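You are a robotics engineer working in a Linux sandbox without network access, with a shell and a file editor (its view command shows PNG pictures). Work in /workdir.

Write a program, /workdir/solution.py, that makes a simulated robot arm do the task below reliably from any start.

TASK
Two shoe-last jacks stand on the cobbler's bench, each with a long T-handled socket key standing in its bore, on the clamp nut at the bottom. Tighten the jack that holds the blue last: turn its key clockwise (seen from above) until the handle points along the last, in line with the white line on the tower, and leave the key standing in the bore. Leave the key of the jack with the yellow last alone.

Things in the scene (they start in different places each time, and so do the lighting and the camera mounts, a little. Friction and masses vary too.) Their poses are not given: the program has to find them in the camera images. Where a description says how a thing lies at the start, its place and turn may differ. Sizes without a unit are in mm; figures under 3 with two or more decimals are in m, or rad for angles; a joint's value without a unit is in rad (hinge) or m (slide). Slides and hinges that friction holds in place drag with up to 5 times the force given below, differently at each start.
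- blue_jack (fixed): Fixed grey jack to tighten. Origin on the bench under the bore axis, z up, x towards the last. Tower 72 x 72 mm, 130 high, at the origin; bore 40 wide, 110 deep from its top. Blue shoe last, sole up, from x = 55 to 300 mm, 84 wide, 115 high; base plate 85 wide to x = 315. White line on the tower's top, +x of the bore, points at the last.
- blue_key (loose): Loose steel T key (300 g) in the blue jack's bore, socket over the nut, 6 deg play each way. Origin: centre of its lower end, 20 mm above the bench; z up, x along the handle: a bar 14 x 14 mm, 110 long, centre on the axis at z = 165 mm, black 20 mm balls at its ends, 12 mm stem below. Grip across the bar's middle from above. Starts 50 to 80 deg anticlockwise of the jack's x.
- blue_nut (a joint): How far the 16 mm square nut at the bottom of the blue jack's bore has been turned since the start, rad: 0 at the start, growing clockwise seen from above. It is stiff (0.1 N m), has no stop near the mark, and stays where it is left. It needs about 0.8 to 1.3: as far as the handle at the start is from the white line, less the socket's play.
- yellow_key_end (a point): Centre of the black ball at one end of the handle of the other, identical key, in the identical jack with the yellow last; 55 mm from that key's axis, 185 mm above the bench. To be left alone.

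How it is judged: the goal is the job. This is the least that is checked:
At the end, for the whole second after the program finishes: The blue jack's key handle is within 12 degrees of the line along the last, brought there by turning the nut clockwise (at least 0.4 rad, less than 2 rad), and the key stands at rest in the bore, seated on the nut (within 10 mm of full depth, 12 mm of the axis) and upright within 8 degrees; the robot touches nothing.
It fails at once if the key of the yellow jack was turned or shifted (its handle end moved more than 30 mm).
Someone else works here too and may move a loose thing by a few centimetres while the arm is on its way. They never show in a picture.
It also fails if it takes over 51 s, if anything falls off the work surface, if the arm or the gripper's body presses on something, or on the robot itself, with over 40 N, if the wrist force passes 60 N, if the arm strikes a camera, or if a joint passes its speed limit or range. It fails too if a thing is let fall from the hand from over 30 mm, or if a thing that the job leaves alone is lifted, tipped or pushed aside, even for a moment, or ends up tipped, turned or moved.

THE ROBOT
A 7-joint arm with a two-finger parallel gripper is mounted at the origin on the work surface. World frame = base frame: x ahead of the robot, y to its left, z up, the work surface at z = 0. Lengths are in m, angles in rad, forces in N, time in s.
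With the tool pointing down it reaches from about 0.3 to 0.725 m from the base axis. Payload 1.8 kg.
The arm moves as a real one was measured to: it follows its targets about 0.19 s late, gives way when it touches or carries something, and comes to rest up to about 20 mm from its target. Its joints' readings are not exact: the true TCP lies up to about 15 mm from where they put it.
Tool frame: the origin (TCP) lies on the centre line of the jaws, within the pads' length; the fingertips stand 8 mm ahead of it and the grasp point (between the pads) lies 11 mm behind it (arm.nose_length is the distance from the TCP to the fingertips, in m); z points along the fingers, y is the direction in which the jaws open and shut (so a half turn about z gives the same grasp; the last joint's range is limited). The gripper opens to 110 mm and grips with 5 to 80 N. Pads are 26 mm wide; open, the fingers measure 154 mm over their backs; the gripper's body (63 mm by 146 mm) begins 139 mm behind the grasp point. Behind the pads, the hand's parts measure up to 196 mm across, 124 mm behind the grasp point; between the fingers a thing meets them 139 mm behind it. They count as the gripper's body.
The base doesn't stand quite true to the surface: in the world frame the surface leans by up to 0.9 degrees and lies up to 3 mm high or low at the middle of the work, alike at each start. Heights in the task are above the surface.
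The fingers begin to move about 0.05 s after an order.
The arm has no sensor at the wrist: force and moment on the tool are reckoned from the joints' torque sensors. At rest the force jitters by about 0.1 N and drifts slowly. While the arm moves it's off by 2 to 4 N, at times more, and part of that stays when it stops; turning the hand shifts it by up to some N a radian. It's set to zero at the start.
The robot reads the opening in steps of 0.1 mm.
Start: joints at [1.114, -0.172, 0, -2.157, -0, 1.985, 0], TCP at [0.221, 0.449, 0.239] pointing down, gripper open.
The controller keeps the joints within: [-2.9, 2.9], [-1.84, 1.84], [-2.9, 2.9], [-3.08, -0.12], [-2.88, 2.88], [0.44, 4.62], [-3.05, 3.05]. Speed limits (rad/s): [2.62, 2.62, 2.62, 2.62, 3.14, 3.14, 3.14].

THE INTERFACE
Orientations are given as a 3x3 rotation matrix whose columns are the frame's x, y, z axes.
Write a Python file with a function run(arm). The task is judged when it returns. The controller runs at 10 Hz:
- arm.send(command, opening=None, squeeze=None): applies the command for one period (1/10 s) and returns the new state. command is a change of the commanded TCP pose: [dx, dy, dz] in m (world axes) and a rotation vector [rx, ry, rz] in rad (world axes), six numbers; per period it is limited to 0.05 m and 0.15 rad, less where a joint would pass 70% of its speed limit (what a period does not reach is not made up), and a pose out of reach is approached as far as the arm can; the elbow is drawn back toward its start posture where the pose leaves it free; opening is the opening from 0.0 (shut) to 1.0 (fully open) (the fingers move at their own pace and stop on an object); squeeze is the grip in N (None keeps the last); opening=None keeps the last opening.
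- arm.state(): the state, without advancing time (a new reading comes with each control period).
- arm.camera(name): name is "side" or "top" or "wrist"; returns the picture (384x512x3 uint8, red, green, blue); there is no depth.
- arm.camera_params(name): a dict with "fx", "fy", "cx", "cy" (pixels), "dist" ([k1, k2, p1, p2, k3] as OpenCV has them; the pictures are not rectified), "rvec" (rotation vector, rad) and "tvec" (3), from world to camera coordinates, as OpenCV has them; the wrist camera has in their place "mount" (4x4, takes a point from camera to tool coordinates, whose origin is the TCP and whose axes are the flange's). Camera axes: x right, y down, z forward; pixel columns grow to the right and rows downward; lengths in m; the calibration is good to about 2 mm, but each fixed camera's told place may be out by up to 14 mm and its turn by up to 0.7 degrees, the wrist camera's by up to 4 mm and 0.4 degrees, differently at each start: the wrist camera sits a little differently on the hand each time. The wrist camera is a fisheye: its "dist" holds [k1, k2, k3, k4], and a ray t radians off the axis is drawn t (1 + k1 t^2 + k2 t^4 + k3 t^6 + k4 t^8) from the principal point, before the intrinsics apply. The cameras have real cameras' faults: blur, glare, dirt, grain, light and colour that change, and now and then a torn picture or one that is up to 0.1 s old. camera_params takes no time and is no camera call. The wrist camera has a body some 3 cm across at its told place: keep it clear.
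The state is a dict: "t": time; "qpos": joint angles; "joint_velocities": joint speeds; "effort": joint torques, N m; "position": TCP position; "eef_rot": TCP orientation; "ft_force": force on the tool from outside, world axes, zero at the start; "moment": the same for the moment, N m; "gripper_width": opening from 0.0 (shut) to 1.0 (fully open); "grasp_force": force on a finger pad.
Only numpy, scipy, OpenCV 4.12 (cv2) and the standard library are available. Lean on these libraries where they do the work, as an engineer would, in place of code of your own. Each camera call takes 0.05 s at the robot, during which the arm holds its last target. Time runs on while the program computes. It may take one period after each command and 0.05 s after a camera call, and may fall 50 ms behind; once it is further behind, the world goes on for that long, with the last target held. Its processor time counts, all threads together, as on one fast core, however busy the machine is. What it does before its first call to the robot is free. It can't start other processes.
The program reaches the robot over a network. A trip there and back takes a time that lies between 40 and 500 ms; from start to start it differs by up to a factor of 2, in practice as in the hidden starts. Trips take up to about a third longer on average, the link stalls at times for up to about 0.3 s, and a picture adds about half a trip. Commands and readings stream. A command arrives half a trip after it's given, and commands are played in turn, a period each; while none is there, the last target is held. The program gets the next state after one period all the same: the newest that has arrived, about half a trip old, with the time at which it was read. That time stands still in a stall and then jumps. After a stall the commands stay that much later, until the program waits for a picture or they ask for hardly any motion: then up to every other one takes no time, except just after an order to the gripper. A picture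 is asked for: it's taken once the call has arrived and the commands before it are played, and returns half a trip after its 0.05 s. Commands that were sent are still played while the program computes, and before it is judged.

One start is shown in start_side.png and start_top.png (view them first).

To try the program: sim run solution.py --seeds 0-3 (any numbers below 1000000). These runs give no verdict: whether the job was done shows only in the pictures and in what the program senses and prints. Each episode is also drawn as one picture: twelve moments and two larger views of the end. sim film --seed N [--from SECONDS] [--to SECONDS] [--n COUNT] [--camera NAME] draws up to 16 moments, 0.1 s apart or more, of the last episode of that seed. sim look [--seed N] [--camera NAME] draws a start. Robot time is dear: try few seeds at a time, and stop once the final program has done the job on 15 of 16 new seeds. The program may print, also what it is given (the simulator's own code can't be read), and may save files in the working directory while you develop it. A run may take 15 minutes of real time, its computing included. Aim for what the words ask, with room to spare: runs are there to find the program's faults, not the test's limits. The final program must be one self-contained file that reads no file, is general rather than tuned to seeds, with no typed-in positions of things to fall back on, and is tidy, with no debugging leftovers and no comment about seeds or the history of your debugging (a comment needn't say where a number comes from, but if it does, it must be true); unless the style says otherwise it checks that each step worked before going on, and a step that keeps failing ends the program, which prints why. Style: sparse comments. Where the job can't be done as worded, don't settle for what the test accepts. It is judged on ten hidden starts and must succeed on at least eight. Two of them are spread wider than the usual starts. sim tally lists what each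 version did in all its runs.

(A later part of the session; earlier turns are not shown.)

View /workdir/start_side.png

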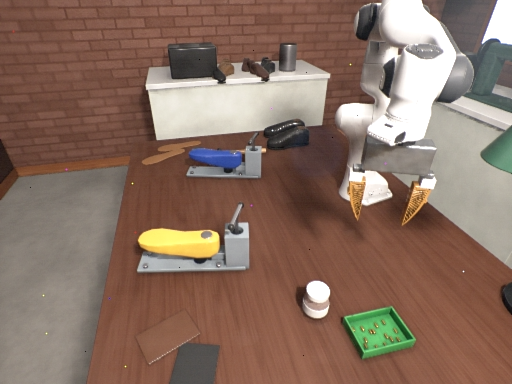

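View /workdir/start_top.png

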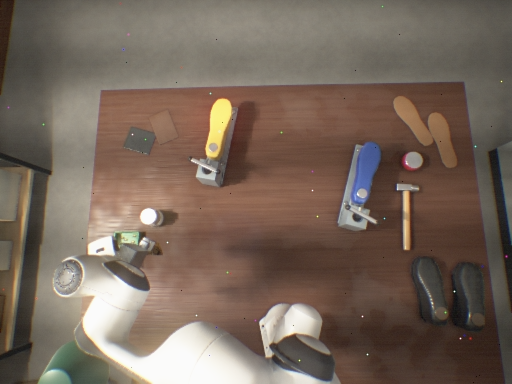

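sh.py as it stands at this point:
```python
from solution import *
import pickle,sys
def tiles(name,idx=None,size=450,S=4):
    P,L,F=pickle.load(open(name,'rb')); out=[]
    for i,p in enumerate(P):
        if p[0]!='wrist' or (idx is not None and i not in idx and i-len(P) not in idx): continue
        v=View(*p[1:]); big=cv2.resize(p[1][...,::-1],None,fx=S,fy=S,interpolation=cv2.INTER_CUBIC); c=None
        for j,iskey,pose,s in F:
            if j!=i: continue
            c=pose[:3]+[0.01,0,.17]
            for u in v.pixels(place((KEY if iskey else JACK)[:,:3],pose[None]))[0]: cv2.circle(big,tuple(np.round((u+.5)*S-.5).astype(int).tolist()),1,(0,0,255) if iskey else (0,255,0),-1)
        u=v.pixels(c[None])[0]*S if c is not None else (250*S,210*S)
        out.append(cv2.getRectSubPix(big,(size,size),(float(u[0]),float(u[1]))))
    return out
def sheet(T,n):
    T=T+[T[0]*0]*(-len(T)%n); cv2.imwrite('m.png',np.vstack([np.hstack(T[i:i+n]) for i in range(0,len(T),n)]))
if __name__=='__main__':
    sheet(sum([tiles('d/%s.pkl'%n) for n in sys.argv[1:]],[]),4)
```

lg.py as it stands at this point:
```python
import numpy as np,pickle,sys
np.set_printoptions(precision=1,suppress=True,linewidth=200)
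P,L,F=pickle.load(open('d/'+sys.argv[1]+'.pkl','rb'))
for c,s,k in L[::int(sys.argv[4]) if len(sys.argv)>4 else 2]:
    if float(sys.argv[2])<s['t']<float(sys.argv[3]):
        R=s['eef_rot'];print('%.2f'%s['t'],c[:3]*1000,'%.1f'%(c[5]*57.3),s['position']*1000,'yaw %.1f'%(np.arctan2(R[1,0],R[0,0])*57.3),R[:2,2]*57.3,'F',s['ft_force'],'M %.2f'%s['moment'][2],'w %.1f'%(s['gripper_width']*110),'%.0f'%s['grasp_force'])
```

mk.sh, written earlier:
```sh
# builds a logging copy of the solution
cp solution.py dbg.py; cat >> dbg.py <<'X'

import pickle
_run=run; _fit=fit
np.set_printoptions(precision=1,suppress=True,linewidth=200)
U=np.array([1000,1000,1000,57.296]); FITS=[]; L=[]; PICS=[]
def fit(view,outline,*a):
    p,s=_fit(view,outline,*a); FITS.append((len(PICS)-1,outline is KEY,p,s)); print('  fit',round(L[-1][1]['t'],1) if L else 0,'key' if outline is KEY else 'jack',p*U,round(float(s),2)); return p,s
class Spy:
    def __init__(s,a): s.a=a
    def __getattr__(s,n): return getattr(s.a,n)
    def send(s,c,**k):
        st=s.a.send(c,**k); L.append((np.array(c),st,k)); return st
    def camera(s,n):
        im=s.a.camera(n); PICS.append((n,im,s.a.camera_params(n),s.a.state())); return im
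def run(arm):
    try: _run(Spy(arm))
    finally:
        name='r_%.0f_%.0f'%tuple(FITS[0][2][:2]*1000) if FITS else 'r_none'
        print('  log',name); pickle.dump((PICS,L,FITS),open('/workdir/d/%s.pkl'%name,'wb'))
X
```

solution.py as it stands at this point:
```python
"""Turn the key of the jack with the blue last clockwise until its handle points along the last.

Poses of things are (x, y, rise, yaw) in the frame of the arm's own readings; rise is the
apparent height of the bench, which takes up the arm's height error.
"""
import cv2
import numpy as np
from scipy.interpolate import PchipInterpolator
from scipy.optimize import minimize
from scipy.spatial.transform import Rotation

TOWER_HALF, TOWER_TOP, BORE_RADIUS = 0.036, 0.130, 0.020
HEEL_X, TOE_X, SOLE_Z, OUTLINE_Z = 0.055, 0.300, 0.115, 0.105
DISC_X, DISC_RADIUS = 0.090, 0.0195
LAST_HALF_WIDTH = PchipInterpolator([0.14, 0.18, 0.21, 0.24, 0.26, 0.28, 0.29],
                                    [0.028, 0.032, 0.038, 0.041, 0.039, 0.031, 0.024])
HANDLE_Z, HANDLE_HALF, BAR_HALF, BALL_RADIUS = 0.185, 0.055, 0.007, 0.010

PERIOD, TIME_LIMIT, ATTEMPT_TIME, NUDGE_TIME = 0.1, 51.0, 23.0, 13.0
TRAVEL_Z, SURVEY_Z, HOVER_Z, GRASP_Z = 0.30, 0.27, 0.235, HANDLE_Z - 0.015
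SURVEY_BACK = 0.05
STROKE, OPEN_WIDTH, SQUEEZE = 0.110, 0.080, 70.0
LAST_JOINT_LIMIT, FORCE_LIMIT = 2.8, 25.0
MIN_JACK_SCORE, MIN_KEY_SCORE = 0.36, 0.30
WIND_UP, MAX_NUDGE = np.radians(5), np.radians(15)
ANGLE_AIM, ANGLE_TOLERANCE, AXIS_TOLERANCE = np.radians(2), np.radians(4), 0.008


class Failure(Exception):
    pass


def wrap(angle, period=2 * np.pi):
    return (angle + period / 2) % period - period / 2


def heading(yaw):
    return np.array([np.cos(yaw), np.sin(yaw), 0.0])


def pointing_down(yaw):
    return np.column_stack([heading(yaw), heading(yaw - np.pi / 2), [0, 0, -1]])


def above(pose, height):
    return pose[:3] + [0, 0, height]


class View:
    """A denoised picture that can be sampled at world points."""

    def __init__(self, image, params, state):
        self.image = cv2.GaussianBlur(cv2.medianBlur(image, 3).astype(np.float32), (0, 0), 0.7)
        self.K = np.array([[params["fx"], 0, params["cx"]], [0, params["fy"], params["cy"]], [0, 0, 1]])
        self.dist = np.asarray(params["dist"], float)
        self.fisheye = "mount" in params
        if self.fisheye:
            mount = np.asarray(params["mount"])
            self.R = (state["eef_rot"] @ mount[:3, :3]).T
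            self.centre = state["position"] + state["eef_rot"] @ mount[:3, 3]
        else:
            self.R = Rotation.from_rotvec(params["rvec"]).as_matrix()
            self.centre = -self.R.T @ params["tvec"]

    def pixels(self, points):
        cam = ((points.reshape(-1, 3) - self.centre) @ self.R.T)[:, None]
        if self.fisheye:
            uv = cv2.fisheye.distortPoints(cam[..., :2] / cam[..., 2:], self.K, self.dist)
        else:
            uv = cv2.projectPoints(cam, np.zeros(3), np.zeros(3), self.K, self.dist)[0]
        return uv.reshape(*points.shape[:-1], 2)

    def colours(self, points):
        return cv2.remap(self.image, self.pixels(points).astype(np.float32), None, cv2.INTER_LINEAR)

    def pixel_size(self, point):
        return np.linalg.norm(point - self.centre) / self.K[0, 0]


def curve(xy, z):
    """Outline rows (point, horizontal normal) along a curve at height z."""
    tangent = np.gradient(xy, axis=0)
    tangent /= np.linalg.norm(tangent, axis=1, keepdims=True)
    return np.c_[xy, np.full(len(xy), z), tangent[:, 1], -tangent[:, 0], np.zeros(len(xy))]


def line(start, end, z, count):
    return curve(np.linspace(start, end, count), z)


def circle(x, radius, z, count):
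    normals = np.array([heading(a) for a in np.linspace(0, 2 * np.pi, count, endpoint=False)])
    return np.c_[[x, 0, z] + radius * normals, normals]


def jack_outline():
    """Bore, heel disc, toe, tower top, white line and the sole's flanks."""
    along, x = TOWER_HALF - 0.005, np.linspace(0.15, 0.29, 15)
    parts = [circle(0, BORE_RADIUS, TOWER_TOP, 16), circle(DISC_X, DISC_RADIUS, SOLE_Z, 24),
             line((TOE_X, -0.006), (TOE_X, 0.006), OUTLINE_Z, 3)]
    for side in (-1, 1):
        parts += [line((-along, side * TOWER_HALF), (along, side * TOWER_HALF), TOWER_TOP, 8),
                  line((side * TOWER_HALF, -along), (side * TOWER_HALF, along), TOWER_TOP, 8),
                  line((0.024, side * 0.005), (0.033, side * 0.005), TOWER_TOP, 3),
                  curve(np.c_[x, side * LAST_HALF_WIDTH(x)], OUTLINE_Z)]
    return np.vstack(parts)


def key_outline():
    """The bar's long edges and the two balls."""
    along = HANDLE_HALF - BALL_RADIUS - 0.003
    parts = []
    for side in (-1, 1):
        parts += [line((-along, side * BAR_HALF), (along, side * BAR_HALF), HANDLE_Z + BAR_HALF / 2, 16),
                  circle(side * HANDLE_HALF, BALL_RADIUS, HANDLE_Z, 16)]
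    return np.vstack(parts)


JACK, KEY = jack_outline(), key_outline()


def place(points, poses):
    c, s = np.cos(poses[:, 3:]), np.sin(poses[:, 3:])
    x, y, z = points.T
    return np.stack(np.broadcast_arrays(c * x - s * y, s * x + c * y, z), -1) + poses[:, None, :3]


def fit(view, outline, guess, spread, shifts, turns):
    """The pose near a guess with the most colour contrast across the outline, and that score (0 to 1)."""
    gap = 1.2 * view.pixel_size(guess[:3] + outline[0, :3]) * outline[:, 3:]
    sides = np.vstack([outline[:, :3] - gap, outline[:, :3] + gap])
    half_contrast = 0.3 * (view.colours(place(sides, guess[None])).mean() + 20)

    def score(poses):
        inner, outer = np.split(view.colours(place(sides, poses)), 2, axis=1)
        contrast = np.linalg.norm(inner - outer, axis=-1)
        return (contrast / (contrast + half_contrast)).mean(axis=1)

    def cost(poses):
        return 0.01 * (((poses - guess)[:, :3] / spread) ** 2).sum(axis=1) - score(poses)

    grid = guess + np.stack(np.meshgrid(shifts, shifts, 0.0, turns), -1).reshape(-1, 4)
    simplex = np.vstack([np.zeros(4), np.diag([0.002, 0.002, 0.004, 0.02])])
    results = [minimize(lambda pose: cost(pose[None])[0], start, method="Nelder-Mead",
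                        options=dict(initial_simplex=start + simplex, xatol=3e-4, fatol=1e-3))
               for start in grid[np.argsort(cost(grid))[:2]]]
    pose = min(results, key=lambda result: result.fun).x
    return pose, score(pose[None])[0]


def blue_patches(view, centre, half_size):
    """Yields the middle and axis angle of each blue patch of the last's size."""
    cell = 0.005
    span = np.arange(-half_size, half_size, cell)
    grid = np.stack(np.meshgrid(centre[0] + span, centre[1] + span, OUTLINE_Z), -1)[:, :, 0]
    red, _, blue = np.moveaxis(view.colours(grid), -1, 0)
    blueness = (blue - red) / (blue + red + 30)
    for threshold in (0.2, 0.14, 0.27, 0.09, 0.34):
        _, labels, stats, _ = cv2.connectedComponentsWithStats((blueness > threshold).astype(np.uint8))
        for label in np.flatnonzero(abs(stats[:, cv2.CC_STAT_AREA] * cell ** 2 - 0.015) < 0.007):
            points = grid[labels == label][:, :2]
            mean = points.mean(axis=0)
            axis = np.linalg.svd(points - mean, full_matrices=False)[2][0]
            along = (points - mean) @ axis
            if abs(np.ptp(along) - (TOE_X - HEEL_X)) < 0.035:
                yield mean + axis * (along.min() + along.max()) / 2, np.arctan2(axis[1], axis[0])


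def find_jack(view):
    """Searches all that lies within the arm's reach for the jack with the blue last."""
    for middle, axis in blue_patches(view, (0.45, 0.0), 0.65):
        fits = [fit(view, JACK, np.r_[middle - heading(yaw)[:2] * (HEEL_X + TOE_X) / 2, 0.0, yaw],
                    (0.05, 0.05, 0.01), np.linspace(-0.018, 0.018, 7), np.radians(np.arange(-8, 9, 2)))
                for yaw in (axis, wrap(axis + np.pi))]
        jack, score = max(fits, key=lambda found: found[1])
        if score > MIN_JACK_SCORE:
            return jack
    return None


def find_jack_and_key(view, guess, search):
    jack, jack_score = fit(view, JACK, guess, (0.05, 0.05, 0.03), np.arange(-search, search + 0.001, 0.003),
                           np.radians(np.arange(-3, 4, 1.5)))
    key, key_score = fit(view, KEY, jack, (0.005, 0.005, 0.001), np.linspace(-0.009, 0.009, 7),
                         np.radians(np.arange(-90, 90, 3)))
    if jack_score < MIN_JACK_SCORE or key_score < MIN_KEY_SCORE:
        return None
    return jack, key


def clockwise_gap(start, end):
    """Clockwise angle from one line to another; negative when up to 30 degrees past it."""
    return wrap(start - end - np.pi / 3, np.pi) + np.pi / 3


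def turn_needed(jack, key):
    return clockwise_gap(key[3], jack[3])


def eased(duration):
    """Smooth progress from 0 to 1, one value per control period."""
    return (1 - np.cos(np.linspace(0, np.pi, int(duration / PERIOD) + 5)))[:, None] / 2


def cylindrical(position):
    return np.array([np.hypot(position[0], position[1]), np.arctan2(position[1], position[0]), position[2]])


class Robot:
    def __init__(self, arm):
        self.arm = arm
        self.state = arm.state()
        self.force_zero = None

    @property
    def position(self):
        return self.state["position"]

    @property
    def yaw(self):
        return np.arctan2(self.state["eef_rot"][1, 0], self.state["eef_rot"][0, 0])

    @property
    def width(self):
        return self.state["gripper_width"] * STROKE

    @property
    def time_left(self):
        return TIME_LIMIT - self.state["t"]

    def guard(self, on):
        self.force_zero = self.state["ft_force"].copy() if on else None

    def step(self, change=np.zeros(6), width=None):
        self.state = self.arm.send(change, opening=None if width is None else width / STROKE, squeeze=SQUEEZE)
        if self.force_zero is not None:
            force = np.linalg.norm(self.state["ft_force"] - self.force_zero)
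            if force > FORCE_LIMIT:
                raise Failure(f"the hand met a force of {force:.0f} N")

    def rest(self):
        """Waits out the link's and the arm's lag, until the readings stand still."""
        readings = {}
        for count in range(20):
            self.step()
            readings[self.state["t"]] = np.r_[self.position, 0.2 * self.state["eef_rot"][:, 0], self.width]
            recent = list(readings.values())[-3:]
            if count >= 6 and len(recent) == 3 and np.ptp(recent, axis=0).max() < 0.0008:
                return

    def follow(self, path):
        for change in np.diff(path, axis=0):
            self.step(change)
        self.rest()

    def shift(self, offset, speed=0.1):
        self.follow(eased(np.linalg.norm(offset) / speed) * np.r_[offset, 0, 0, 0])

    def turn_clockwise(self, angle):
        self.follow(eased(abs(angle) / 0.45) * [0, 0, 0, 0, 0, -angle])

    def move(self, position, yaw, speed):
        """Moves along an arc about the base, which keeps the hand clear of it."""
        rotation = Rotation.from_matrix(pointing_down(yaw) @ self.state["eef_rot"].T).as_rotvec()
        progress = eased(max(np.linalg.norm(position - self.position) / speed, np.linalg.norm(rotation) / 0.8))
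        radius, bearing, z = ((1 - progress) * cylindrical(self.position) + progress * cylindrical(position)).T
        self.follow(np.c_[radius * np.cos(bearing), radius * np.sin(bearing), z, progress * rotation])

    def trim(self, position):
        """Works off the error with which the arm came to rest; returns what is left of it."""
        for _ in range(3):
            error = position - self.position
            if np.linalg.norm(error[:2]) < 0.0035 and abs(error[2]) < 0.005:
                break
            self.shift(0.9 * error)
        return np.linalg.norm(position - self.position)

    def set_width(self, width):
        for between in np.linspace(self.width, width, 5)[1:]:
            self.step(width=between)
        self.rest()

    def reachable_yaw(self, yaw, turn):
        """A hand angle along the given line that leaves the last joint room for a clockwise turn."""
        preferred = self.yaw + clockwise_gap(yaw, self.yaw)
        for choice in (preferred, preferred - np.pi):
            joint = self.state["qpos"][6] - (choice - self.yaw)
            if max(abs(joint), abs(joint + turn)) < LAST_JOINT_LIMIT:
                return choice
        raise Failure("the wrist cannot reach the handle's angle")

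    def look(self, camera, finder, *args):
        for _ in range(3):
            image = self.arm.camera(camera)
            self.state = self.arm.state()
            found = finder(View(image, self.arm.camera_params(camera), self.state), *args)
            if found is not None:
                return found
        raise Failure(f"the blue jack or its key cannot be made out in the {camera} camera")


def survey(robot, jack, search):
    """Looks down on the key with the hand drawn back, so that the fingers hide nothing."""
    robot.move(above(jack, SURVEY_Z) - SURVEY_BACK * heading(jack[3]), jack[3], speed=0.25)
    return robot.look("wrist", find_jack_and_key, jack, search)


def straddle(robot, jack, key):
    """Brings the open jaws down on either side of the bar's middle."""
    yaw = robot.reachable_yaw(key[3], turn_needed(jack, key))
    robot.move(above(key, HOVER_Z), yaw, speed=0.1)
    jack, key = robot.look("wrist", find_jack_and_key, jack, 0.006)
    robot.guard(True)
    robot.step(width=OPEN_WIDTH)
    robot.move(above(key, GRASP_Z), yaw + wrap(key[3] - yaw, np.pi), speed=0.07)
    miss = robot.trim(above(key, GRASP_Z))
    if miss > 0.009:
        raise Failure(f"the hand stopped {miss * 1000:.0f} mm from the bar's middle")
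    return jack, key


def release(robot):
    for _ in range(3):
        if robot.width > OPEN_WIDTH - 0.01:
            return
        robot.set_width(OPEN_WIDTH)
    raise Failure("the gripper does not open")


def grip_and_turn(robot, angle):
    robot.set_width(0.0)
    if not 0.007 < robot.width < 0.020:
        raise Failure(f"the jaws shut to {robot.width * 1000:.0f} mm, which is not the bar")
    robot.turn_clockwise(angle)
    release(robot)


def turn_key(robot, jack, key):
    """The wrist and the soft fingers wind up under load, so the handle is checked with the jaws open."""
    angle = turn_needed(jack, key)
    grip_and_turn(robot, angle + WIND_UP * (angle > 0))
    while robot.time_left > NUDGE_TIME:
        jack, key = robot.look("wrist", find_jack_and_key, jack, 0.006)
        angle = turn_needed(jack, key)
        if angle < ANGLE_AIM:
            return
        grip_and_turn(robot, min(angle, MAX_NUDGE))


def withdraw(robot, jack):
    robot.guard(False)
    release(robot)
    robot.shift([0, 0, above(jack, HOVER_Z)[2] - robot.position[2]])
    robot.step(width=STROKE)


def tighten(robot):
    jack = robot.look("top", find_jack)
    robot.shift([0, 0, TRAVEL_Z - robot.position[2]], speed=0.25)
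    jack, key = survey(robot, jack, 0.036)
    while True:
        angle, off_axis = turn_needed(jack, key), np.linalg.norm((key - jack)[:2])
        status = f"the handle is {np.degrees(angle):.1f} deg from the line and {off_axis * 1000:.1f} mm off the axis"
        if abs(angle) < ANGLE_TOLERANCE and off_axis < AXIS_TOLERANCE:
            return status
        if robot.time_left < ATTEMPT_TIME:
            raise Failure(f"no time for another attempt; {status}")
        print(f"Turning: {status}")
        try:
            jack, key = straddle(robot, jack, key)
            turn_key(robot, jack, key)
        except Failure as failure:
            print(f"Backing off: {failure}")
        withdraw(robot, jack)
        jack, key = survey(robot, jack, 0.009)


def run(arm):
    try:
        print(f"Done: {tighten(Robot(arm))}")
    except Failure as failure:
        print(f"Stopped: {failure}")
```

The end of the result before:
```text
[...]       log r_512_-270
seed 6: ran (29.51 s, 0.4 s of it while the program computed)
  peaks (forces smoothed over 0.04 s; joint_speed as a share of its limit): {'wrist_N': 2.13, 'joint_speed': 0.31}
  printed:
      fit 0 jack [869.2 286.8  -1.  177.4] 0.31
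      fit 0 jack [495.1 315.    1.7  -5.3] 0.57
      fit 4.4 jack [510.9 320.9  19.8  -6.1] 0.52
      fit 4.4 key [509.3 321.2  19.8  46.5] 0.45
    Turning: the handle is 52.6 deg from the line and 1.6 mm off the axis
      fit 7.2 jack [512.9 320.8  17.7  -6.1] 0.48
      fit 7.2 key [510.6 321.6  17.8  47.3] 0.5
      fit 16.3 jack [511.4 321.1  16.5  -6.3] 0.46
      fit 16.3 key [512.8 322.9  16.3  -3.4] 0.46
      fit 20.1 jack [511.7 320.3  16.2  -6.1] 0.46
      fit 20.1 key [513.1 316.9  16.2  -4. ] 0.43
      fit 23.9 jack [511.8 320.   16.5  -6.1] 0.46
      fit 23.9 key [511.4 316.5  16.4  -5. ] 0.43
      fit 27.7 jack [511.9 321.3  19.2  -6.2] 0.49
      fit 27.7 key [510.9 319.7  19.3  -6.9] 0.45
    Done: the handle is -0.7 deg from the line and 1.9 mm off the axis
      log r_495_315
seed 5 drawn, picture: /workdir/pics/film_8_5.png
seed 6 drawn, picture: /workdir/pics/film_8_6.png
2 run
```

```bash
cd /workdir; python3 sh.py r_512_-270 r_495_315; python3 lg.py r_495_315 7 27 3
```

View /workdir/m.png

```text
7.04 [0. 0. 0.] 0.0 [509.6 319.2 254.5] yaw 44.2 [ 0.1 -0.6] F [-0.4 -0.2 -0.8] M -0.09 w 110.1 0
7.72 [0. 0. 0.] 0.0 [509.4 319.9 254.8] yaw 44.3 [ 0.1 -0.5] F [-0.2 -0.6 -0.3] M -0.06 w 110.1 0
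8.00 [ 0.1  0.1 -4.6] 0.2 [509.4 320.  254.8] yaw 44.3 [ 0.1 -0.5] F [-0.2 -0.7 -0.4] M -0.07 w 83.2 0
8.31 [ 0.1  0.2 -7.8] 0.4 [509.7 320.3 252.9] yaw 44.5 [-0.  -0.5] F [-0.2 -0.5 -0.3] M -0.01 w 80.0 0
8.61 [ 0.1  0.2 -7.1] 0.3 [514.4 322.7 238.4] yaw 45.3 [ 0.1 -0.5] F [-0.3  0.8  1.3] M -0.08 w 80.0 0
8.92 [ 0.   0.1 -2.9] 0.1 [515.7 323.3 212.3] yaw 46.4 [-0.1 -0.5] F [-0.6 -0.6  1. ] M -0.14 w 80.0 0
9.21 [0. 0. 0.] 0.0 [515.6 323.3 194.8] yaw 47.2 [-0.1 -0.4] F [-0.1 -0.9 -0.7] M -0.04 w 80.0 0
9.52 [0. 0. 0.] 0.0 [515.5 323.4 190.6] yaw 47.4 [-0.2 -0.4] F [ 0.7 -2.6 -0. ] M 0.05 w 80.0 0
9.81 [-0.6 -0.2 -0.4] 0.0 [515.5 323.6 190.6] yaw 47.4 [-0.1 -0.3] F [ 0.8 -2.5  0.1] M 0.09 w 80.0 0
10.12 [-0.6 -0.2 -0.4] 0.0 [515.4 323.7 190.6] yaw 47.4 [-0.2 -0.3] F [ 0.7 -2.2  0.2] M 0.08 w 80.0 0
10.41 [0. 0. 0.] 0.0 [514.1 323.7 187.6] yaw 47.5 [-0.2 -0.3] F [ 0.1 -2.5  0.4] M -0.06 w 80.0 0
10.72 [0. 0. 0.] 0.0 [513.2 323.6 185.9] yaw 47.5 [-0.3 -0.3] F [ 0.  -2.   0.9] M -0.04 w 80.0 0
11.02 [0. 0. 0.] 0.0 [513.3 323.6 185.9] yaw 47.5 [-0.3 -0.3] F [-0.2 -2.   0.8] M -0.09 w 80.0 0
11.31 [0. 0. 0.] 0.0 [513.2 323.7 185.9] yaw 47.5 [-0.3 -0.3] F [ 0.1 -2.   0.7] M -0.05 w 39.6 0
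11.60 [0. 0. 0.] 0.0 [513.3 323.7 185.9] yaw 47.5 [-0.3 -0.3] F [ 0.  -2.   0.6] M -0.04 w 11.2 70
11.91 [0. 0. 0.] 0.0 [513.3 323.7 185.9] yaw 47.5 [-0.3 -0.3] F [ 0.1 -2.1  0.8] M -0.04 w 11.2 70
12.22 [0. 0. 0.] -1.1 [513.3 323.7 185.9] yaw 47.5 [-0.3 -0.2] F [ 0.  -2.2  0.9] M -0.04 w 11.2 70
12.51 [0. 0. 0.] -2.2 [513.6 323.4 185.9] yaw 47.5 [-0.3 -0.2] F [-0.1 -2.   1.4] M -0.06 w 11.2 70
12.81 [0. 0. 0.] -3.0 [514.  323.3 186. ] yaw 45.3 [-0.3 -0.1] F [ 0.3 -2.5  0.2] M 0.03 w 11.2 70
13.12 [0. 0. 0.] -3.5 [514.1 323.3 185.9] yaw 38.5 [-0.3 -0.1] F [ 0.  -2.4  0. ] M 0.25 w 11.2 70
13.39 [0. 0. 0.] -3.5 [514.2 323.4 185.9] yaw 30.4 [-0.3 -0.1] F [ 1.5 -3.4  0.5] M 0.56 w 11.2 70
13.71 [0. 0. 0.] -3.0 [514.5 323.6 186. ] yaw 19.5 [-0.3 -0.1] F [ 1.3 -5.2  1.2] M 0.68 w 11.2 70
14.02 [0. 0. 0.] -2.2 [514.8 323.4 186. ] yaw 9.0 [-0.2 -0.1] F [ 1.5 -5.5  1.3] M 0.86 w 11.2 70
14.31 [0. 0. 0.] -1.1 [515.  323.4 186. ] yaw 0.6 [-0.2 -0.1] F [ 1.1 -4.3  1.7] M 0.74 w 11.2 70
14.61 [0. 0. 0.] 0.0 [515.1 323.5 186.1] yaw -5.5 [-0.2 -0.1] F [ 0.3 -4.7  2.5] M 0.68 w 11.2 70
14.92 [0. 0. 0.] 0.0 [515.1 323.5 186.1] yaw -8.2 [-0.2 -0.1] F [ 1.1 -5.2  3. ] M 0.82 w 11.2 70
15.21 [0. 0. 0.] 0.0 [515.1 323.5 186.1] yaw -8.6 [-0.2 -0.1] F [ 1.2 -5.4  3.1] M 0.88 w 11.2 70
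15.51 [0. 0. 0.] 0.0 [515.1 323.5 186.1] yaw -8.6 [-0.2 -0.1] F [ 1.3 -5.3  3.1] M 0.88 w 11.2 70
15.82 [0. 0. 0.] 0.0 [515.3 323.9 184.7] yaw -9.0 [-0.  0.] F [ 1.6 -3.1  1.1] M 0.62 w 58.7 0
16.11 [0. 0. 0.] 0.0 [515.3 323.8 184.6] yaw -9.1 [-0.  0.] F [ 1.9 -3.2  1.1] M 0.67 w 79.9 0
16.83 [0. 0. 0.] 0.0 [515.  324.3 184.6] yaw -9.1 [-0.  0.] F [ 2.1 -3.5  1. ] M 0.75 w 80.0 0
17.05 [0. 0. 0.] 0.0 [515.1 324.3 184.6] yaw -9.1 [-0.  0.] F [ 2.1 -3.6  1.1] M 0.76 w 71.0 0
17.43 [0. 0. 0.] 0.0 [515.  324.5 184.5] yaw -9.0 [0. 0.] F [ 2.  -5.   1.4] M 0.76 w 11.2 70
17.73 [0. 0. 0.] 0.0 [514.9 324.5 184.5] yaw -9.0 [0. 0.] F [ 2.  -4.4  1.4] M 0.75 w 11.2 70
18.04 [0. 0. 0.] -0.7 [515.  324.5 184.5] yaw -9.0 [0. 0.] F [ 2.  -4.5  1.4] M 0.76 w 11.2 70
18.33 [0. 0. 0.] -0.3 [514.9 324.5 184.5] yaw -9.1 [0. 0.] F [ 1.9 -4.6  1.6] M 0.79 w 11.2 70
18.62 [0. 0. 0.] 0.0 [514.9 324.5 184.5] yaw -10.7 [0. 0.] F [ 1.6 -4.9  1.7] M 0.85 w 11.2 70
18.94 [0. 0. 0.] 0.0 [515.  324.5 184.5] yaw -11.5 [0. 0.] F [ 1.8 -5.3  1.5] M 0.94 w 11.2 70
19.24 [0. 0. 0.] 0.0 [515.  324.5 184.5] yaw -11.6 [0. 0.] F [ 2.  -5.4  1.5] M 0.94 w 11.2 70
19.54 [0. 0. 0.] 0.0 [514.3 325.4 184.5] yaw -11.8 [-0.  0.] F [ 2.1 -4.1  0.3] M 0.83 w 40.7 0
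19.82 [0. 0. 0.] 0.0 [514.  326.1 184.5] yaw -11.9 [-0.  0.] F [ 2.4 -4.4  0.4] M 0.88 w 79.1 0
20.14 [0. 0. 0.] 0.0 [514.  326.  184.4] yaw -11.9 [-0.  0.] F [ 2.4 -4.3  0.5] M 0.88 w 80.0 0
20.89 [0. 0. 0.] 0.0 [513.9 326.2 184.4] yaw -11.9 [-0.  0.] F [ 2.2 -4.6  0.6] M 0.90 w 67.8 0
21.19 [0. 0. 0.] 0.0 [513.8 326.1 184.3] yaw -11.9 [-0.  0.] F [ 2.6 -5.7  0.6] M 1.25 w 12.7 22
21.49 [0. 0. 0.] 0.0 [514.  325.8 184.3] yaw -12.0 [-0.  0.] F [ 2.1 -6.   1.7] M 1.07 w 11.2 69
21.79 [0. 0. 0.] -0.3 [514.  325.8 184.3] yaw -12.0 [-0.  0.] F [ 2.2 -6.   1.8] M 1.07 w 11.2 69
22.08 [0. 0. 0.] -0.3 [514.  325.7 184.3] yaw -12.0 [-0.  0.] F [ 2.1 -5.7  1.8] M 1.04 w 11.2 69
22.39 [0. 0. 0.] 0.0 [514.  325.7 184.3] yaw -13.2 [-0.  0.] F [ 1.5 -6.1  1.9] M 1.06 w 11.2 69
22.69 [0. 0. 0.] 0.0 [514.  325.7 184.2] yaw -13.6 [-0.  0.] F [ 1.4 -5.9  1.4] M 1.03 w 11.2 69
22.98 [0. 0. 0.] 0.0 [514.1 325.7 184.3] yaw -13.7 [-0.  0.] F [ 1.2 -5.9  1.5] M 1.02 w 11.2 69
23.28 [0. 0. 0.] 0.0 [513.6 326.5 184.3] yaw -14.0 [-0.  0.] F [ 1.6 -5.2  0.7] M 0.94 w 48.7 0
23.58 [0. 0. 0.] 0.0 [513.5 326.6 184.3] yaw -14.0 [-0.  0.] F [ 1.5 -5.3  0.7] M 0.94 w 79.7 0
23.88 [0. 0. 0.] 0.0 [513.5 326.6 184.2] yaw -14.0 [-0.  0.] F [ 1.5 -5.3  0.5] M 0.95 w 80.0 0
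24.60 [0.  0.  7.6] 0.0 [513.5 326.6 184.3] yaw -14.0 [-0.  0.] F [ 1.6 -5.5  0.4] M 0.98 w 80.0 0
24.89 [ 0.   0.  10.6] 0.0 [514.2 327.2 187.9] yaw -14.0 [0.3 0.2] F [ 1.7 -5.7 -0.1] M 1.01 w 80.0 0
25.20 [0.  0.  4.9] 0.0 [515.7 328.7 213.5] yaw -14.0 [1.1 0.8] F [ 1.4 -3.7  1.7] M 0.69 w 80.0 0
25.49 [0. 0. 0.] 0.0 [515.4 328.8 242.6] yaw -14.0 [1.3 1. ] F [ 1.7 -3.6  1.4] M 0.70 w 80.0 0
25.79 [0. 0. 0.] 0.0 [515.6 329.  250.3] yaw -14.0 [1.3 1.1] F [ 2.4 -2.8 -0.1] M 0.65 w 80.0 0
26.01 [0. 0. 0.] 0.0 [515.3 328.8 250.1] yaw -14.0 [1.3 1. ] F [ 2.4 -2.8  0.1] M 0.66 w 80.0 0
26.39 [-13.1  -0.5   9.4] 2.0 [515.3 328.8 250.2] yaw -14.0 [1.3 1. ] F [ 2.5 -3.   0.1] M 0.67 w 106.1 0
26.69 [-3.5 -0.3  2.5] 0.5 [504.2 330.6 255.3] yaw -13.3 [0.5 0.7] F [ 3.5 -3.1 -0.3] M 0.75 w 110.1 0
26.98 [0. 0. 0.] 0.0 [474.2 333.6 286.8] yaw -9.6 [-0.3  0.4] F [ 1.3 -3.8  0.3] M 0.76 w 110.1 0
```

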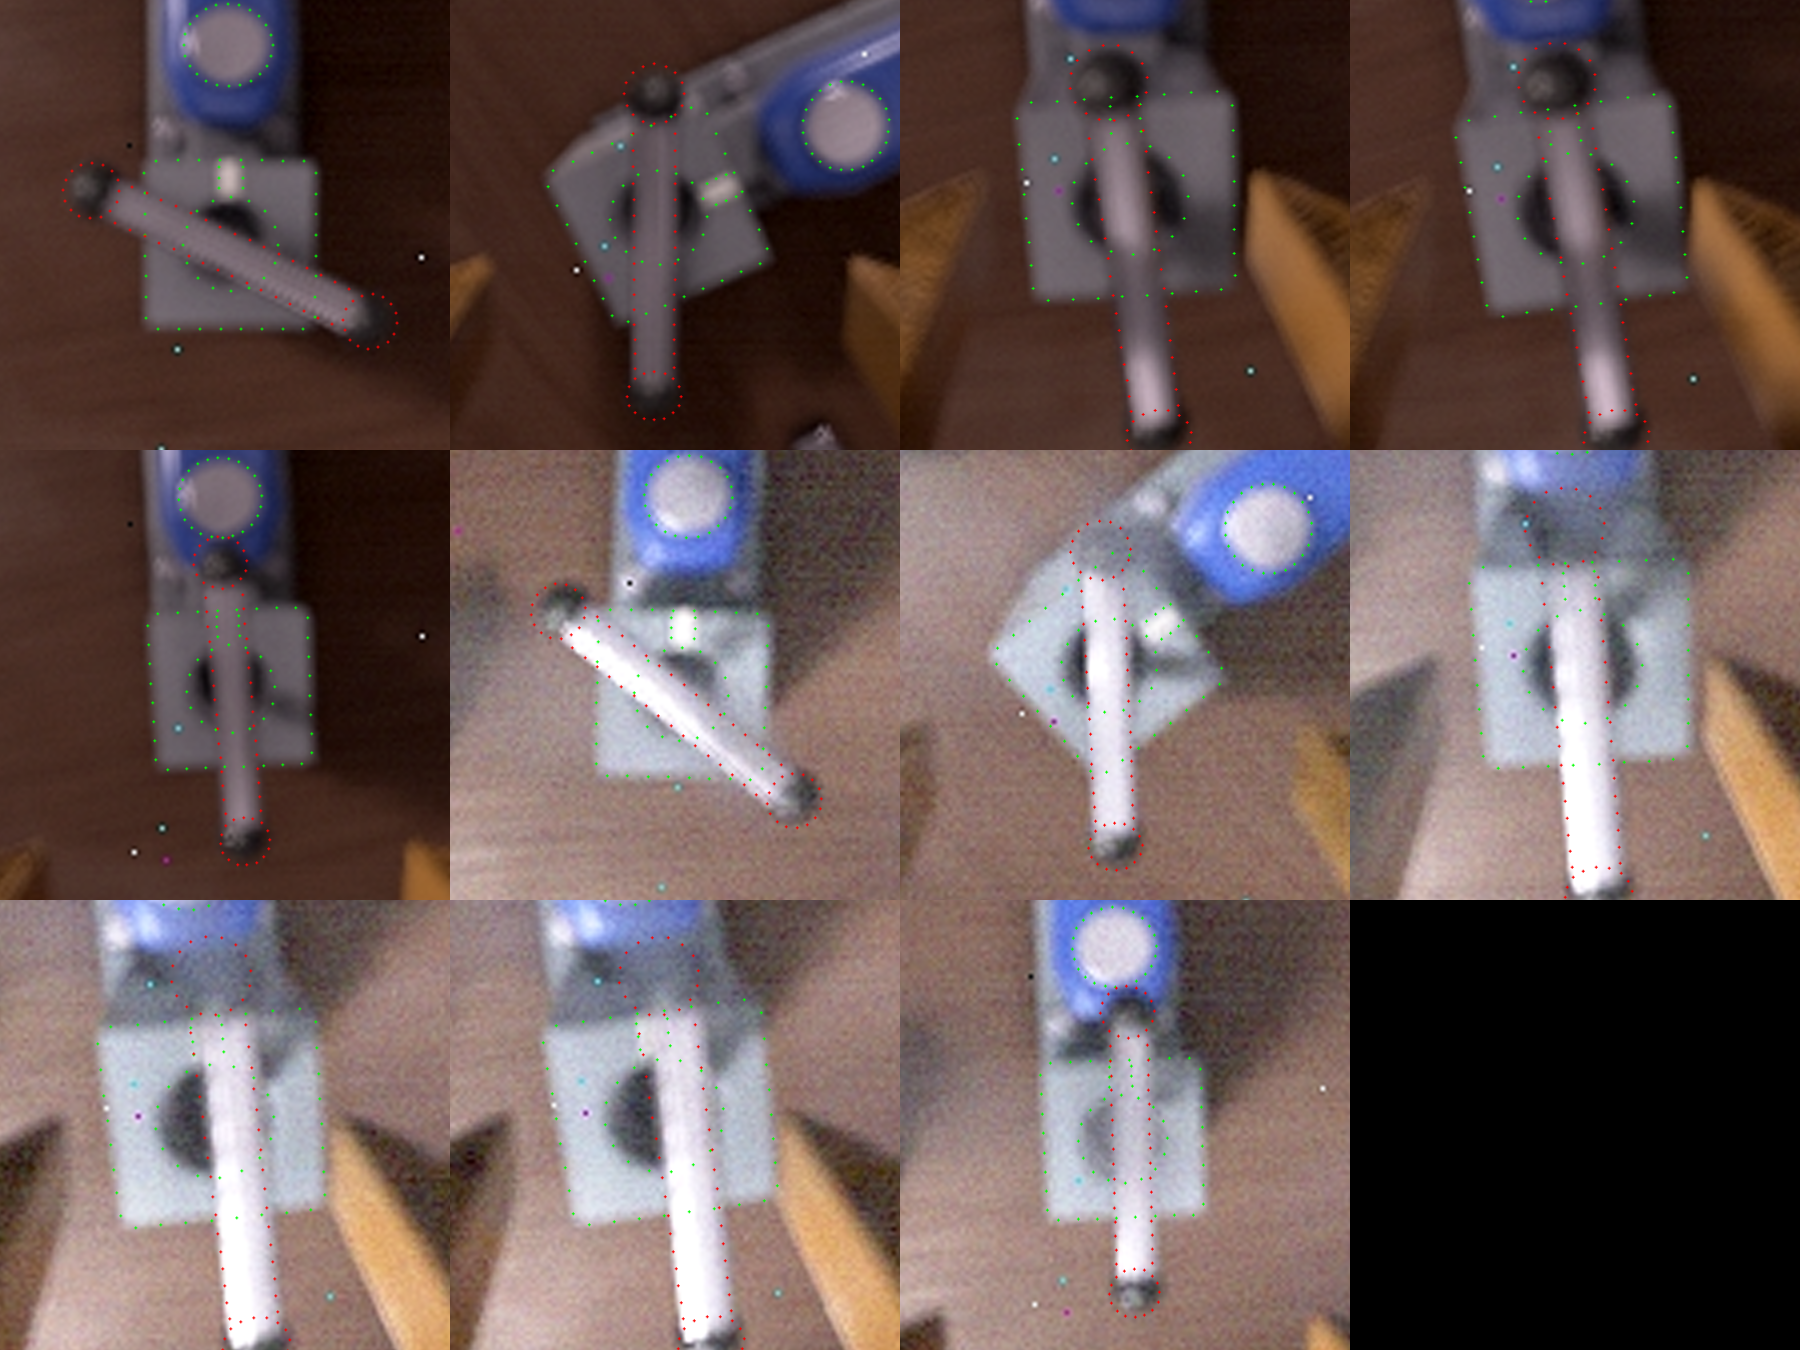

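```bash
cd /workdir; sim film --seed 6 --from 23.0 --to 24.5 --n 16 --camera side;  sim film --seed 6 --from 27.5 --to 29.4 --n 16 --camera side; ls -t pics | head -3; python3 -c "
import cv2,glob
for f in sorted(glob.glob('pics/part*_6.png')): print(f,cv2.imread(f).shape)"
```

```text
picture: /workdir/pics/part_1_6.png
picture: /workdir/pics/part_2_6.png
part_2_6.png
part_1_6.png
film_8_6.png
pics/part_1_6.png (900, 1200, 3)
pics/part_2_6.png (900, 1200, 3)
```

```bash
cd /workdir; python3 -c "
import cv2,numpy as np
rows=[]
for f in ('pics/part_1_6.png','pics/part_2_6.png'):
    a=cv2.imread(f); T=[a[r*225:(r+1)*225,c*300:(c+1)*300] for r in range(4) for c in range(4)]
    T2=[cv2.resize(t[105:170,115:160],None,fx=5,fy=5,interpolation=cv2.INTER_CUBIC) for t in T]
    rows+= [np.hstack(T2[:8]),np.hstack(T2[8:])]
cv2.imwrite('m.png',np.vstack(rows))"
```

View /workdir/m.png

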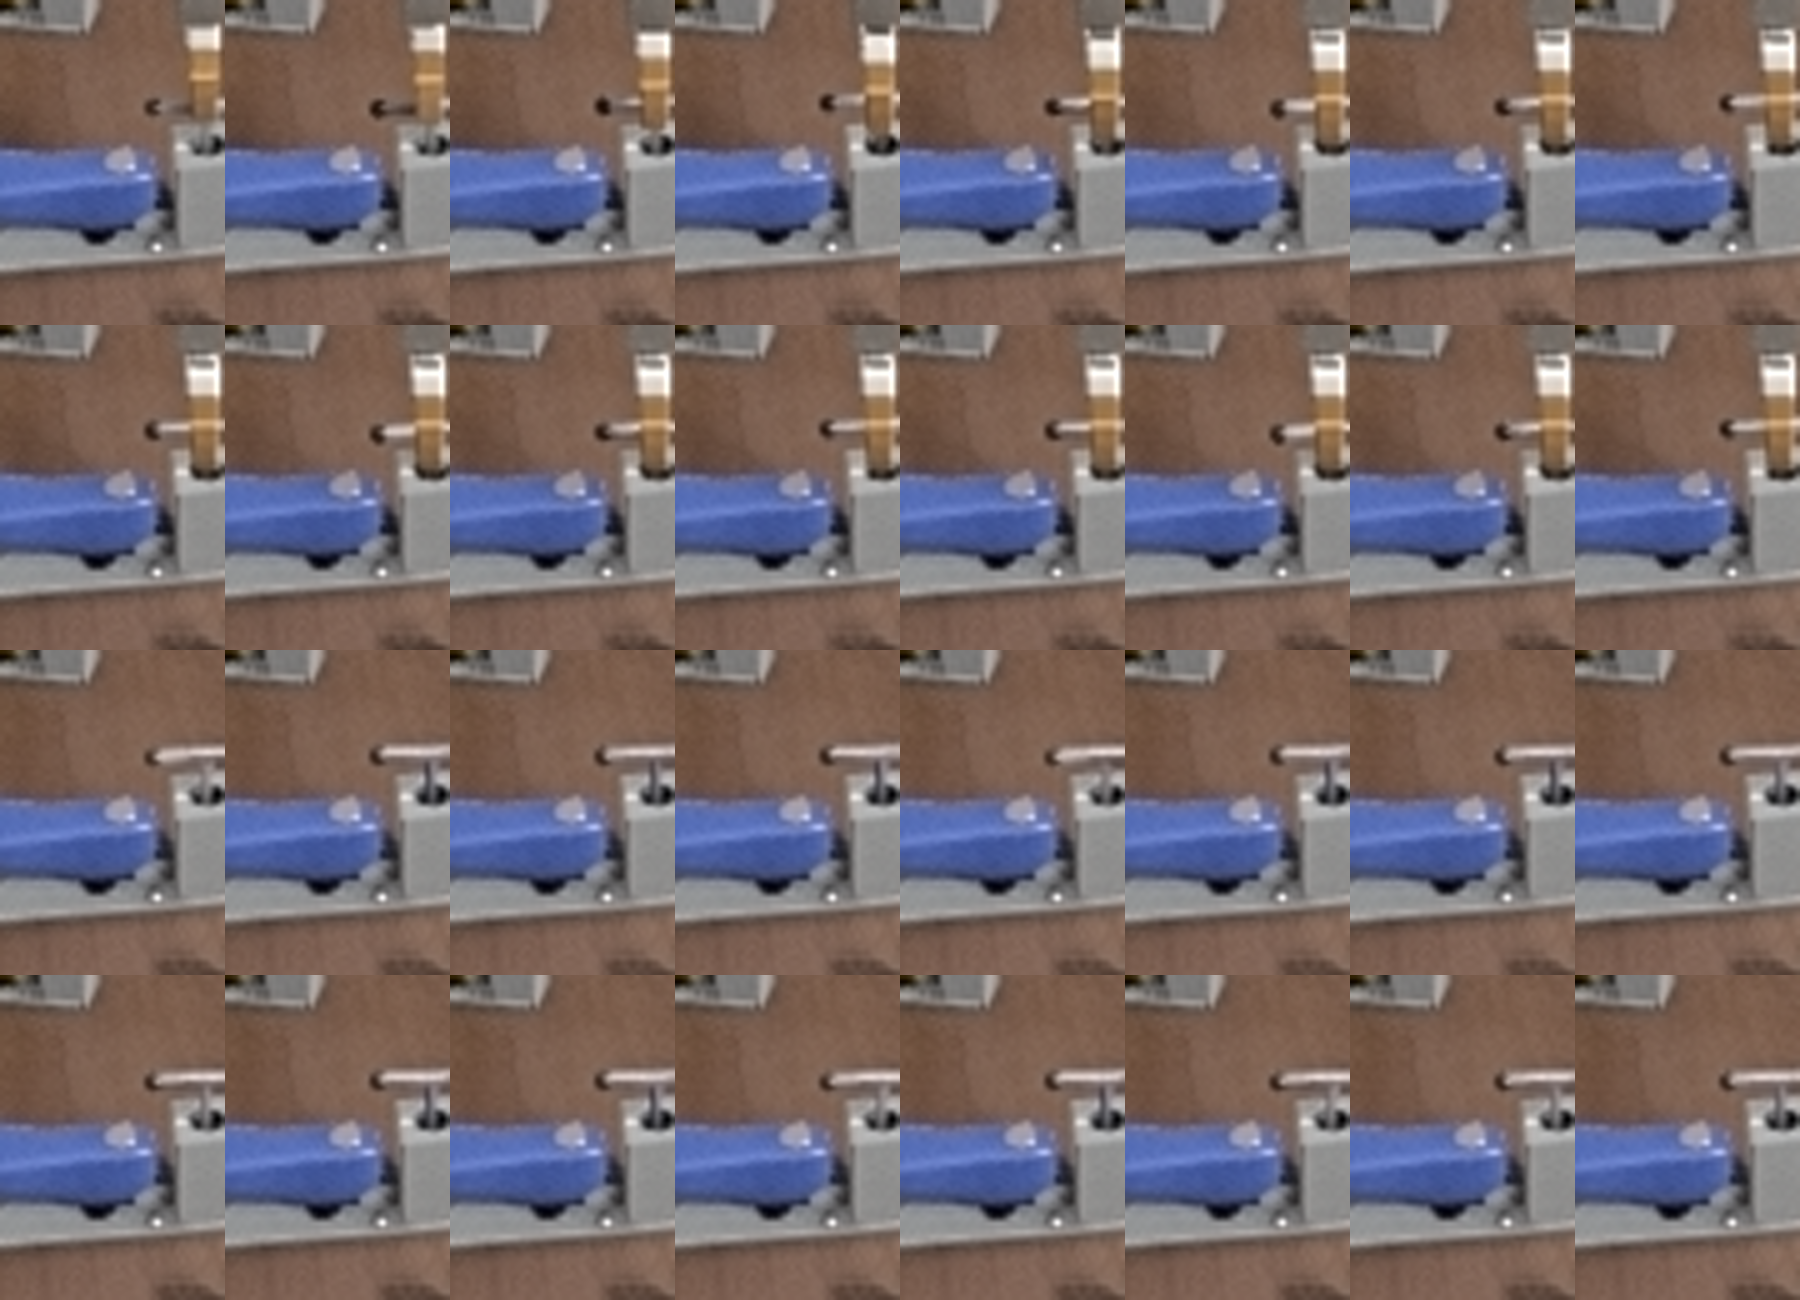

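```bash
cd /workdir; sim film --seed 6 --from 25.9 --to 27.4 --n 16 --camera side; python3 -c "
import cv2,numpy as np
np.set_printoptions(precision=2,suppress=True,linewidth=200)
for f in ('pics/part_1_6.png','pics/part_3_6.png','pics/part_2_6.png'):
    a=cv2.imread(f).astype(float); T=[a[r*225:(r+1)*225,c*300:(c+1)*300][120:131,143:153].mean(2) for r in range(4) for c in range(4)]
    print(np.array([abs(t-T[-1]).mean() for t in T]))"
```

```text
picture: /workdir/pics/part_3_6.png
[12.52 16.27 10.08  5.78  8.05 14.04  7.84  2.03  4.86 15.33  8.52  1.38  4.72 15.2   7.84  0.  ]
[ 3.47  5.58 10.88  2.22  3.62 10.42  1.43  3.06  9.75  0.98  3.69  8.84  1.02  5.63  5.94  0.  ]
[6.73 3.81 1.03 3.62 5.42 3.03 0.6  1.91 3.27 3.4  3.75 3.11 3.37 3.41 2.11 0.  ]
```

```bash
cd /workdir; python3 - <<'E'
s=open('solution.py').read()
s=s.replace('''def release(robot):
    for _ in range(3):
''','''def release(robot):
    """Opens slowly at first: a key that is let go while it leans rocks on its foot for many seconds."""
    for width in np.arange(robot.width, CLEAR_WIDTH, 0.001):
        robot.step(width=width)
    for _ in range(3):
''').replace("STROKE, OPEN_WIDTH, SQUEEZE = 0.110, 0.080, 70.0","STROKE, OPEN_WIDTH, CLEAR_WIDTH, SQUEEZE = 0.110, 0.080, 0.028, 70.0")
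open('solution.py','w').write(s)
E
sh mk.sh; cp dbg.py burst.py; cat >> burst.py <<'E'
_w=withdraw
def withdraw(robot,jack):
    for i in range(22):
        robot.arm.camera('wrist')
    _w(robot,jack)
E
sim run burst.py --seeds 6; python3 lg.py r_495_315 14 24 2
cat > rock.py <<'E'
from solution import *
import pickle,sys
np.set_printoptions(precision=2,suppress=True,linewidth=200)
U=np.array([1000,1000,1000,57.296])
P,L,F=pickle.load(open('d/%s.pkl'%sys.argv[1],'rb'))
j=[f for f in F if not f[1]][-1][2]
for p in P[3:]:
    jj,k=find_jack_and_key(View(*p[1:]),j,0.006); print('%.2f'%p[3]['t'],(k-jj)*U,k*U,p[3]['position']*1000)
E
python3 rock.py r_495_315
```

```text
seed 6: ran (31.49 s, 0.47 s of it while the program computed)
  peaks (forces smoothed over 0.04 s; joint_speed as a share of its limit): {'wrist_N': 2.13, 'joint_speed': 0.31}
  printed:
      fit 0 jack [869.2 286.8  -1.  177.4] 0.31
      fit 0 jack [495.1 315.    1.7  -5.3] 0.57
      fit 4.4 jack [510.9 320.9  19.8  -6.1] 0.52
      fit 4.4 key [509.3 321.2  19.8  46.5] 0.45
    Turning: the handle is 52.6 deg from the line and 1.6 mm off the axis
      fit 7.2 jack [512.9 320.8  17.7  -6.1] 0.48
      fit 7.2 key [510.6 321.6  17.8  47.3] 0.5
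      fit 18.1 jack [511.7 319.8  16.   -6. ] 0.42
      fit 18.1 key [512.3 319.8  15.8  -6.8] 0.39
      fit 29.7 jack [511.9 320.4  18.7  -5.9] 0.49
      fit 29.7 key [510.9 320.9  18.7  -6.8] 0.45
    Done: the handle is -0.9 deg from the line and 1.1 mm off the axis
      log r_495_315
seed 6 drawn, picture: /workdir/pics/film_9_6.png
1 run
14.05 [0. 0. 0.] -2.2 [514.7 323.5 186. ] yaw 11.2 [-0.2 -0.1] F [ 1.  -5.1  1.2] M 0.73 w 11.2 70
14.26 [0. 0. 0.] -1.4 [514.9 323.4 186. ] yaw 4.6 [-0.2 -0.1] F [ 1.  -4.5  1. ] M 0.73 w 11.2 70
14.47 [0. 0. 0.] -0.6 [515.  323.4 186.1] yaw -0.9 [-0.2 -0.1] F [ 1.1 -4.2  1.7] M 0.73 w 11.2 70
14.67 [0. 0. 0.] 0.0 [515.1 323.5 186.1] yaw -4.9 [-0.2 -0.1] F [ 0.9 -5.1  2.5] M 0.81 w 11.2 70
14.85 [0. 0. 0.] 0.0 [515.1 323.5 186.1] yaw -7.2 [-0.1 -0.1] F [ 0.9 -5.4  3.2] M 0.84 w 11.2 70
15.06 [0. 0. 0.] 0.0 [515.1 323.5 186.1] yaw -8.3 [-0.1 -0.1] F [ 1.2 -5.3  3.2] M 0.86 w 11.2 70
15.25 [0. 0. 0.] 0.0 [515.1 323.5 186.1] yaw -8.5 [-0.1 -0.1] F [ 1.3 -5.2  3.3] M 0.88 w 11.2 70
15.47 [0. 0. 0.] 0.0 [515.1 323.5 186.1] yaw -8.6 [-0.1 -0.1] F [ 1.4 -5.2  3.2] M 0.88 w 11.2 70
15.67 [0. 0. 0.] 0.0 [515.1 323.5 186.1] yaw -8.6 [-0.1 -0.1] F [ 1.5 -5.1  2.9] M 0.85 w 11.6 42
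15.87 [0. 0. 0.] 0.0 [515.4 323.7 186.1] yaw -8.8 [-0.1 -0. ] F [ 1.7 -4.4  2.7] M 0.81 w 13.0 8
16.06 [0. 0. 0.] 0.0 [515.6 323.8 186. ] yaw -8.9 [-0.1 -0. ] F [ 1.8 -4.   1.6] M 0.71 w 14.6 0
16.27 [0. 0. 0.] 0.0 [515.5 323.7 185.1] yaw -9.0 [-0. -0.] F [ 1.8 -4.1  1.7] M 0.74 w 16.7 0
16.47 [0. 0. 0.] 0.0 [515.4 323.7 184.8] yaw -9.1 [-0. -0.] F [ 1.9 -4.3  1.7] M 0.76 w 18.7 0
16.67 [0. 0. 0.] 0.0 [515.4 323.7 184.8] yaw -9.1 [-0.  0.] F [ 2.  -4.2  1.6] M 0.76 w 20.7 0
16.86 [0. 0. 0.] 0.0 [515.4 323.8 184.7] yaw -9.1 [-0.  0.] F [ 1.9 -4.4  1.5] M 0.80 w 22.6 0
17.05 [0. 0. 0.] 0.0 [515.2 324.1 184.6] yaw -9.1 [-0.  0.] F [ 2.1 -4.3  1.5] M 0.83 w 24.5 0
17.27 [0. 0. 0.] 0.0 [514.9 324.6 184.7] yaw -9.0 [-0.  0.] F [ 1.9 -4.1  1.2] M 0.77 w 26.7 0
17.46 [0. 0. 0.] 0.0 [514.7 324.9 184.7] yaw -9.0 [-0.  0.] F [ 2.1 -4.   1.2] M 0.77 w 36.2 0
17.67 [0. 0. 0.] 0.0 [514.6 325.  184.7] yaw -9.0 [-0.  0.] F [ 2.  -3.9  1. ] M 0.78 w 64.3 0
17.86 [0. 0. 0.] 0.0 [514.6 325.1 184.7] yaw -9.0 [-0.  0.] F [ 2.1 -4.   0.9] M 0.79 w 79.7 0
18.07 [0. 0. 0.] 0.0 [514.5 325.3 184.6] yaw -9.0 [-0.  0.] F [ 1.9 -4.   0.8] M 0.78 w 80.0 0
18.57 [ 0.65 -0.18 -0.2  -0.5 ] [512.31 319.68  15.43  -6.53] [514.28 325.6  184.67]
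18.96 [ 0.78  0.31 -0.09  0.66] [512.5  320.09  15.66  -5.36] [514.26 325.64 184.67]
19.29 [ 0.36  0.14 -0.11  0.61] [512.28 320.06  16.    -5.42] [514.27 325.63 184.66]
19.62 [ 0.2  -0.35 -0.2   0.03] [511.69 319.75  14.87  -6.02] [514.23 325.66 184.66]
19.97 [ 0.65  0.12 -0.16  0.74] [512.41 320.06  15.72  -5.31] [514.23 325.63 184.63]
20.43 [ 0.19 -0.16 -0.12  0.18] [511.82 319.76  15.06  -5.84] [514.25 325.63 184.64]
20.77 [ 0.38  0.01 -0.11  0.49] [512.29 319.91  15.18  -5.61] [514.24 325.64 184.64]
21.11 [ 0.18 -0.25 -0.22 -0.5 ] [511.95 319.67  15.44  -6.52] [514.25 325.63 184.65]
21.44 [-1.04 -0.01 -0.01 -0.88] [510.73 320.02  16.1   -6.93] [514.24 325.66 184.66]
21.79 [ 0.42 -0.13 -0.17  0.27] [512.25 319.82  15.55  -5.76] [514.26 325.62 184.65]
22.13 [ 0.69 -0.34 -0.04 -0.12] [512.5  319.63  15.78  -6.15] [514.23 325.63 184.63]
22.46 [ 0.72 -0.12 -0.01  0.56] [512.52 319.97  15.79  -5.54] [514.25 325.65 184.66]
22.81 [-0.11 -0.3  -0.17  0.43] [511.63 319.84  15.75  -5.7 ] [514.23 325.64 184.66]
23.16 [-1.02  0.06  0.01 -0.7 ] [510.68 320.    15.88  -6.71] [514.25 325.65 184.67]
23.49 [ 0.45 -0.38 -0.13 -0.1 ] [512.09 319.59  15.44  -6.13] [514.26 325.63 184.65]
23.86 [ 0.46 -0.18 -0.12  0.39] [512.07 319.9   15.2   -5.65] [514.23 325.66 184.64]
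24.22 [ 0.23 -0.07 -0.06  0.19] [511.99 319.81  15.93  -5.83] [514.25 325.63 184.64]
24.57 [ 0.67 -0.21 -0.09  0.05] [512.38 319.63  15.45  -5.97] [514.24 325.65 184.65]
24.90 [ 0.54 -0.02 -0.17  0.37] [512.29 319.92  15.81  -5.63] [514.24 325.64 184.63]
25.27 [ 0.93  0.   -0.02  0.36] [512.75 319.83  16.11  -5.67] [514.23 325.65 184.65]
25.61 [ 0.64 -0.2  -0.08  0.11] [512.36 319.81  15.51  -5.95] [514.25 325.65 184.66]
25.95 [ 0.3  -0.12 -0.13  0.22] [511.97 319.85  15.7   -5.83] [514.26 325.64 184.65]
26.36 [ 0.6  -0.16 -0.06  0.26] [512.45 319.89  15.55  -5.8 ] [514.24 325.64 184.65]
30.02 [-0.78  0.64  0.08 -1.  ] [510.83 320.94  19.17  -6.86] [465.3  328.99 291.75]
```

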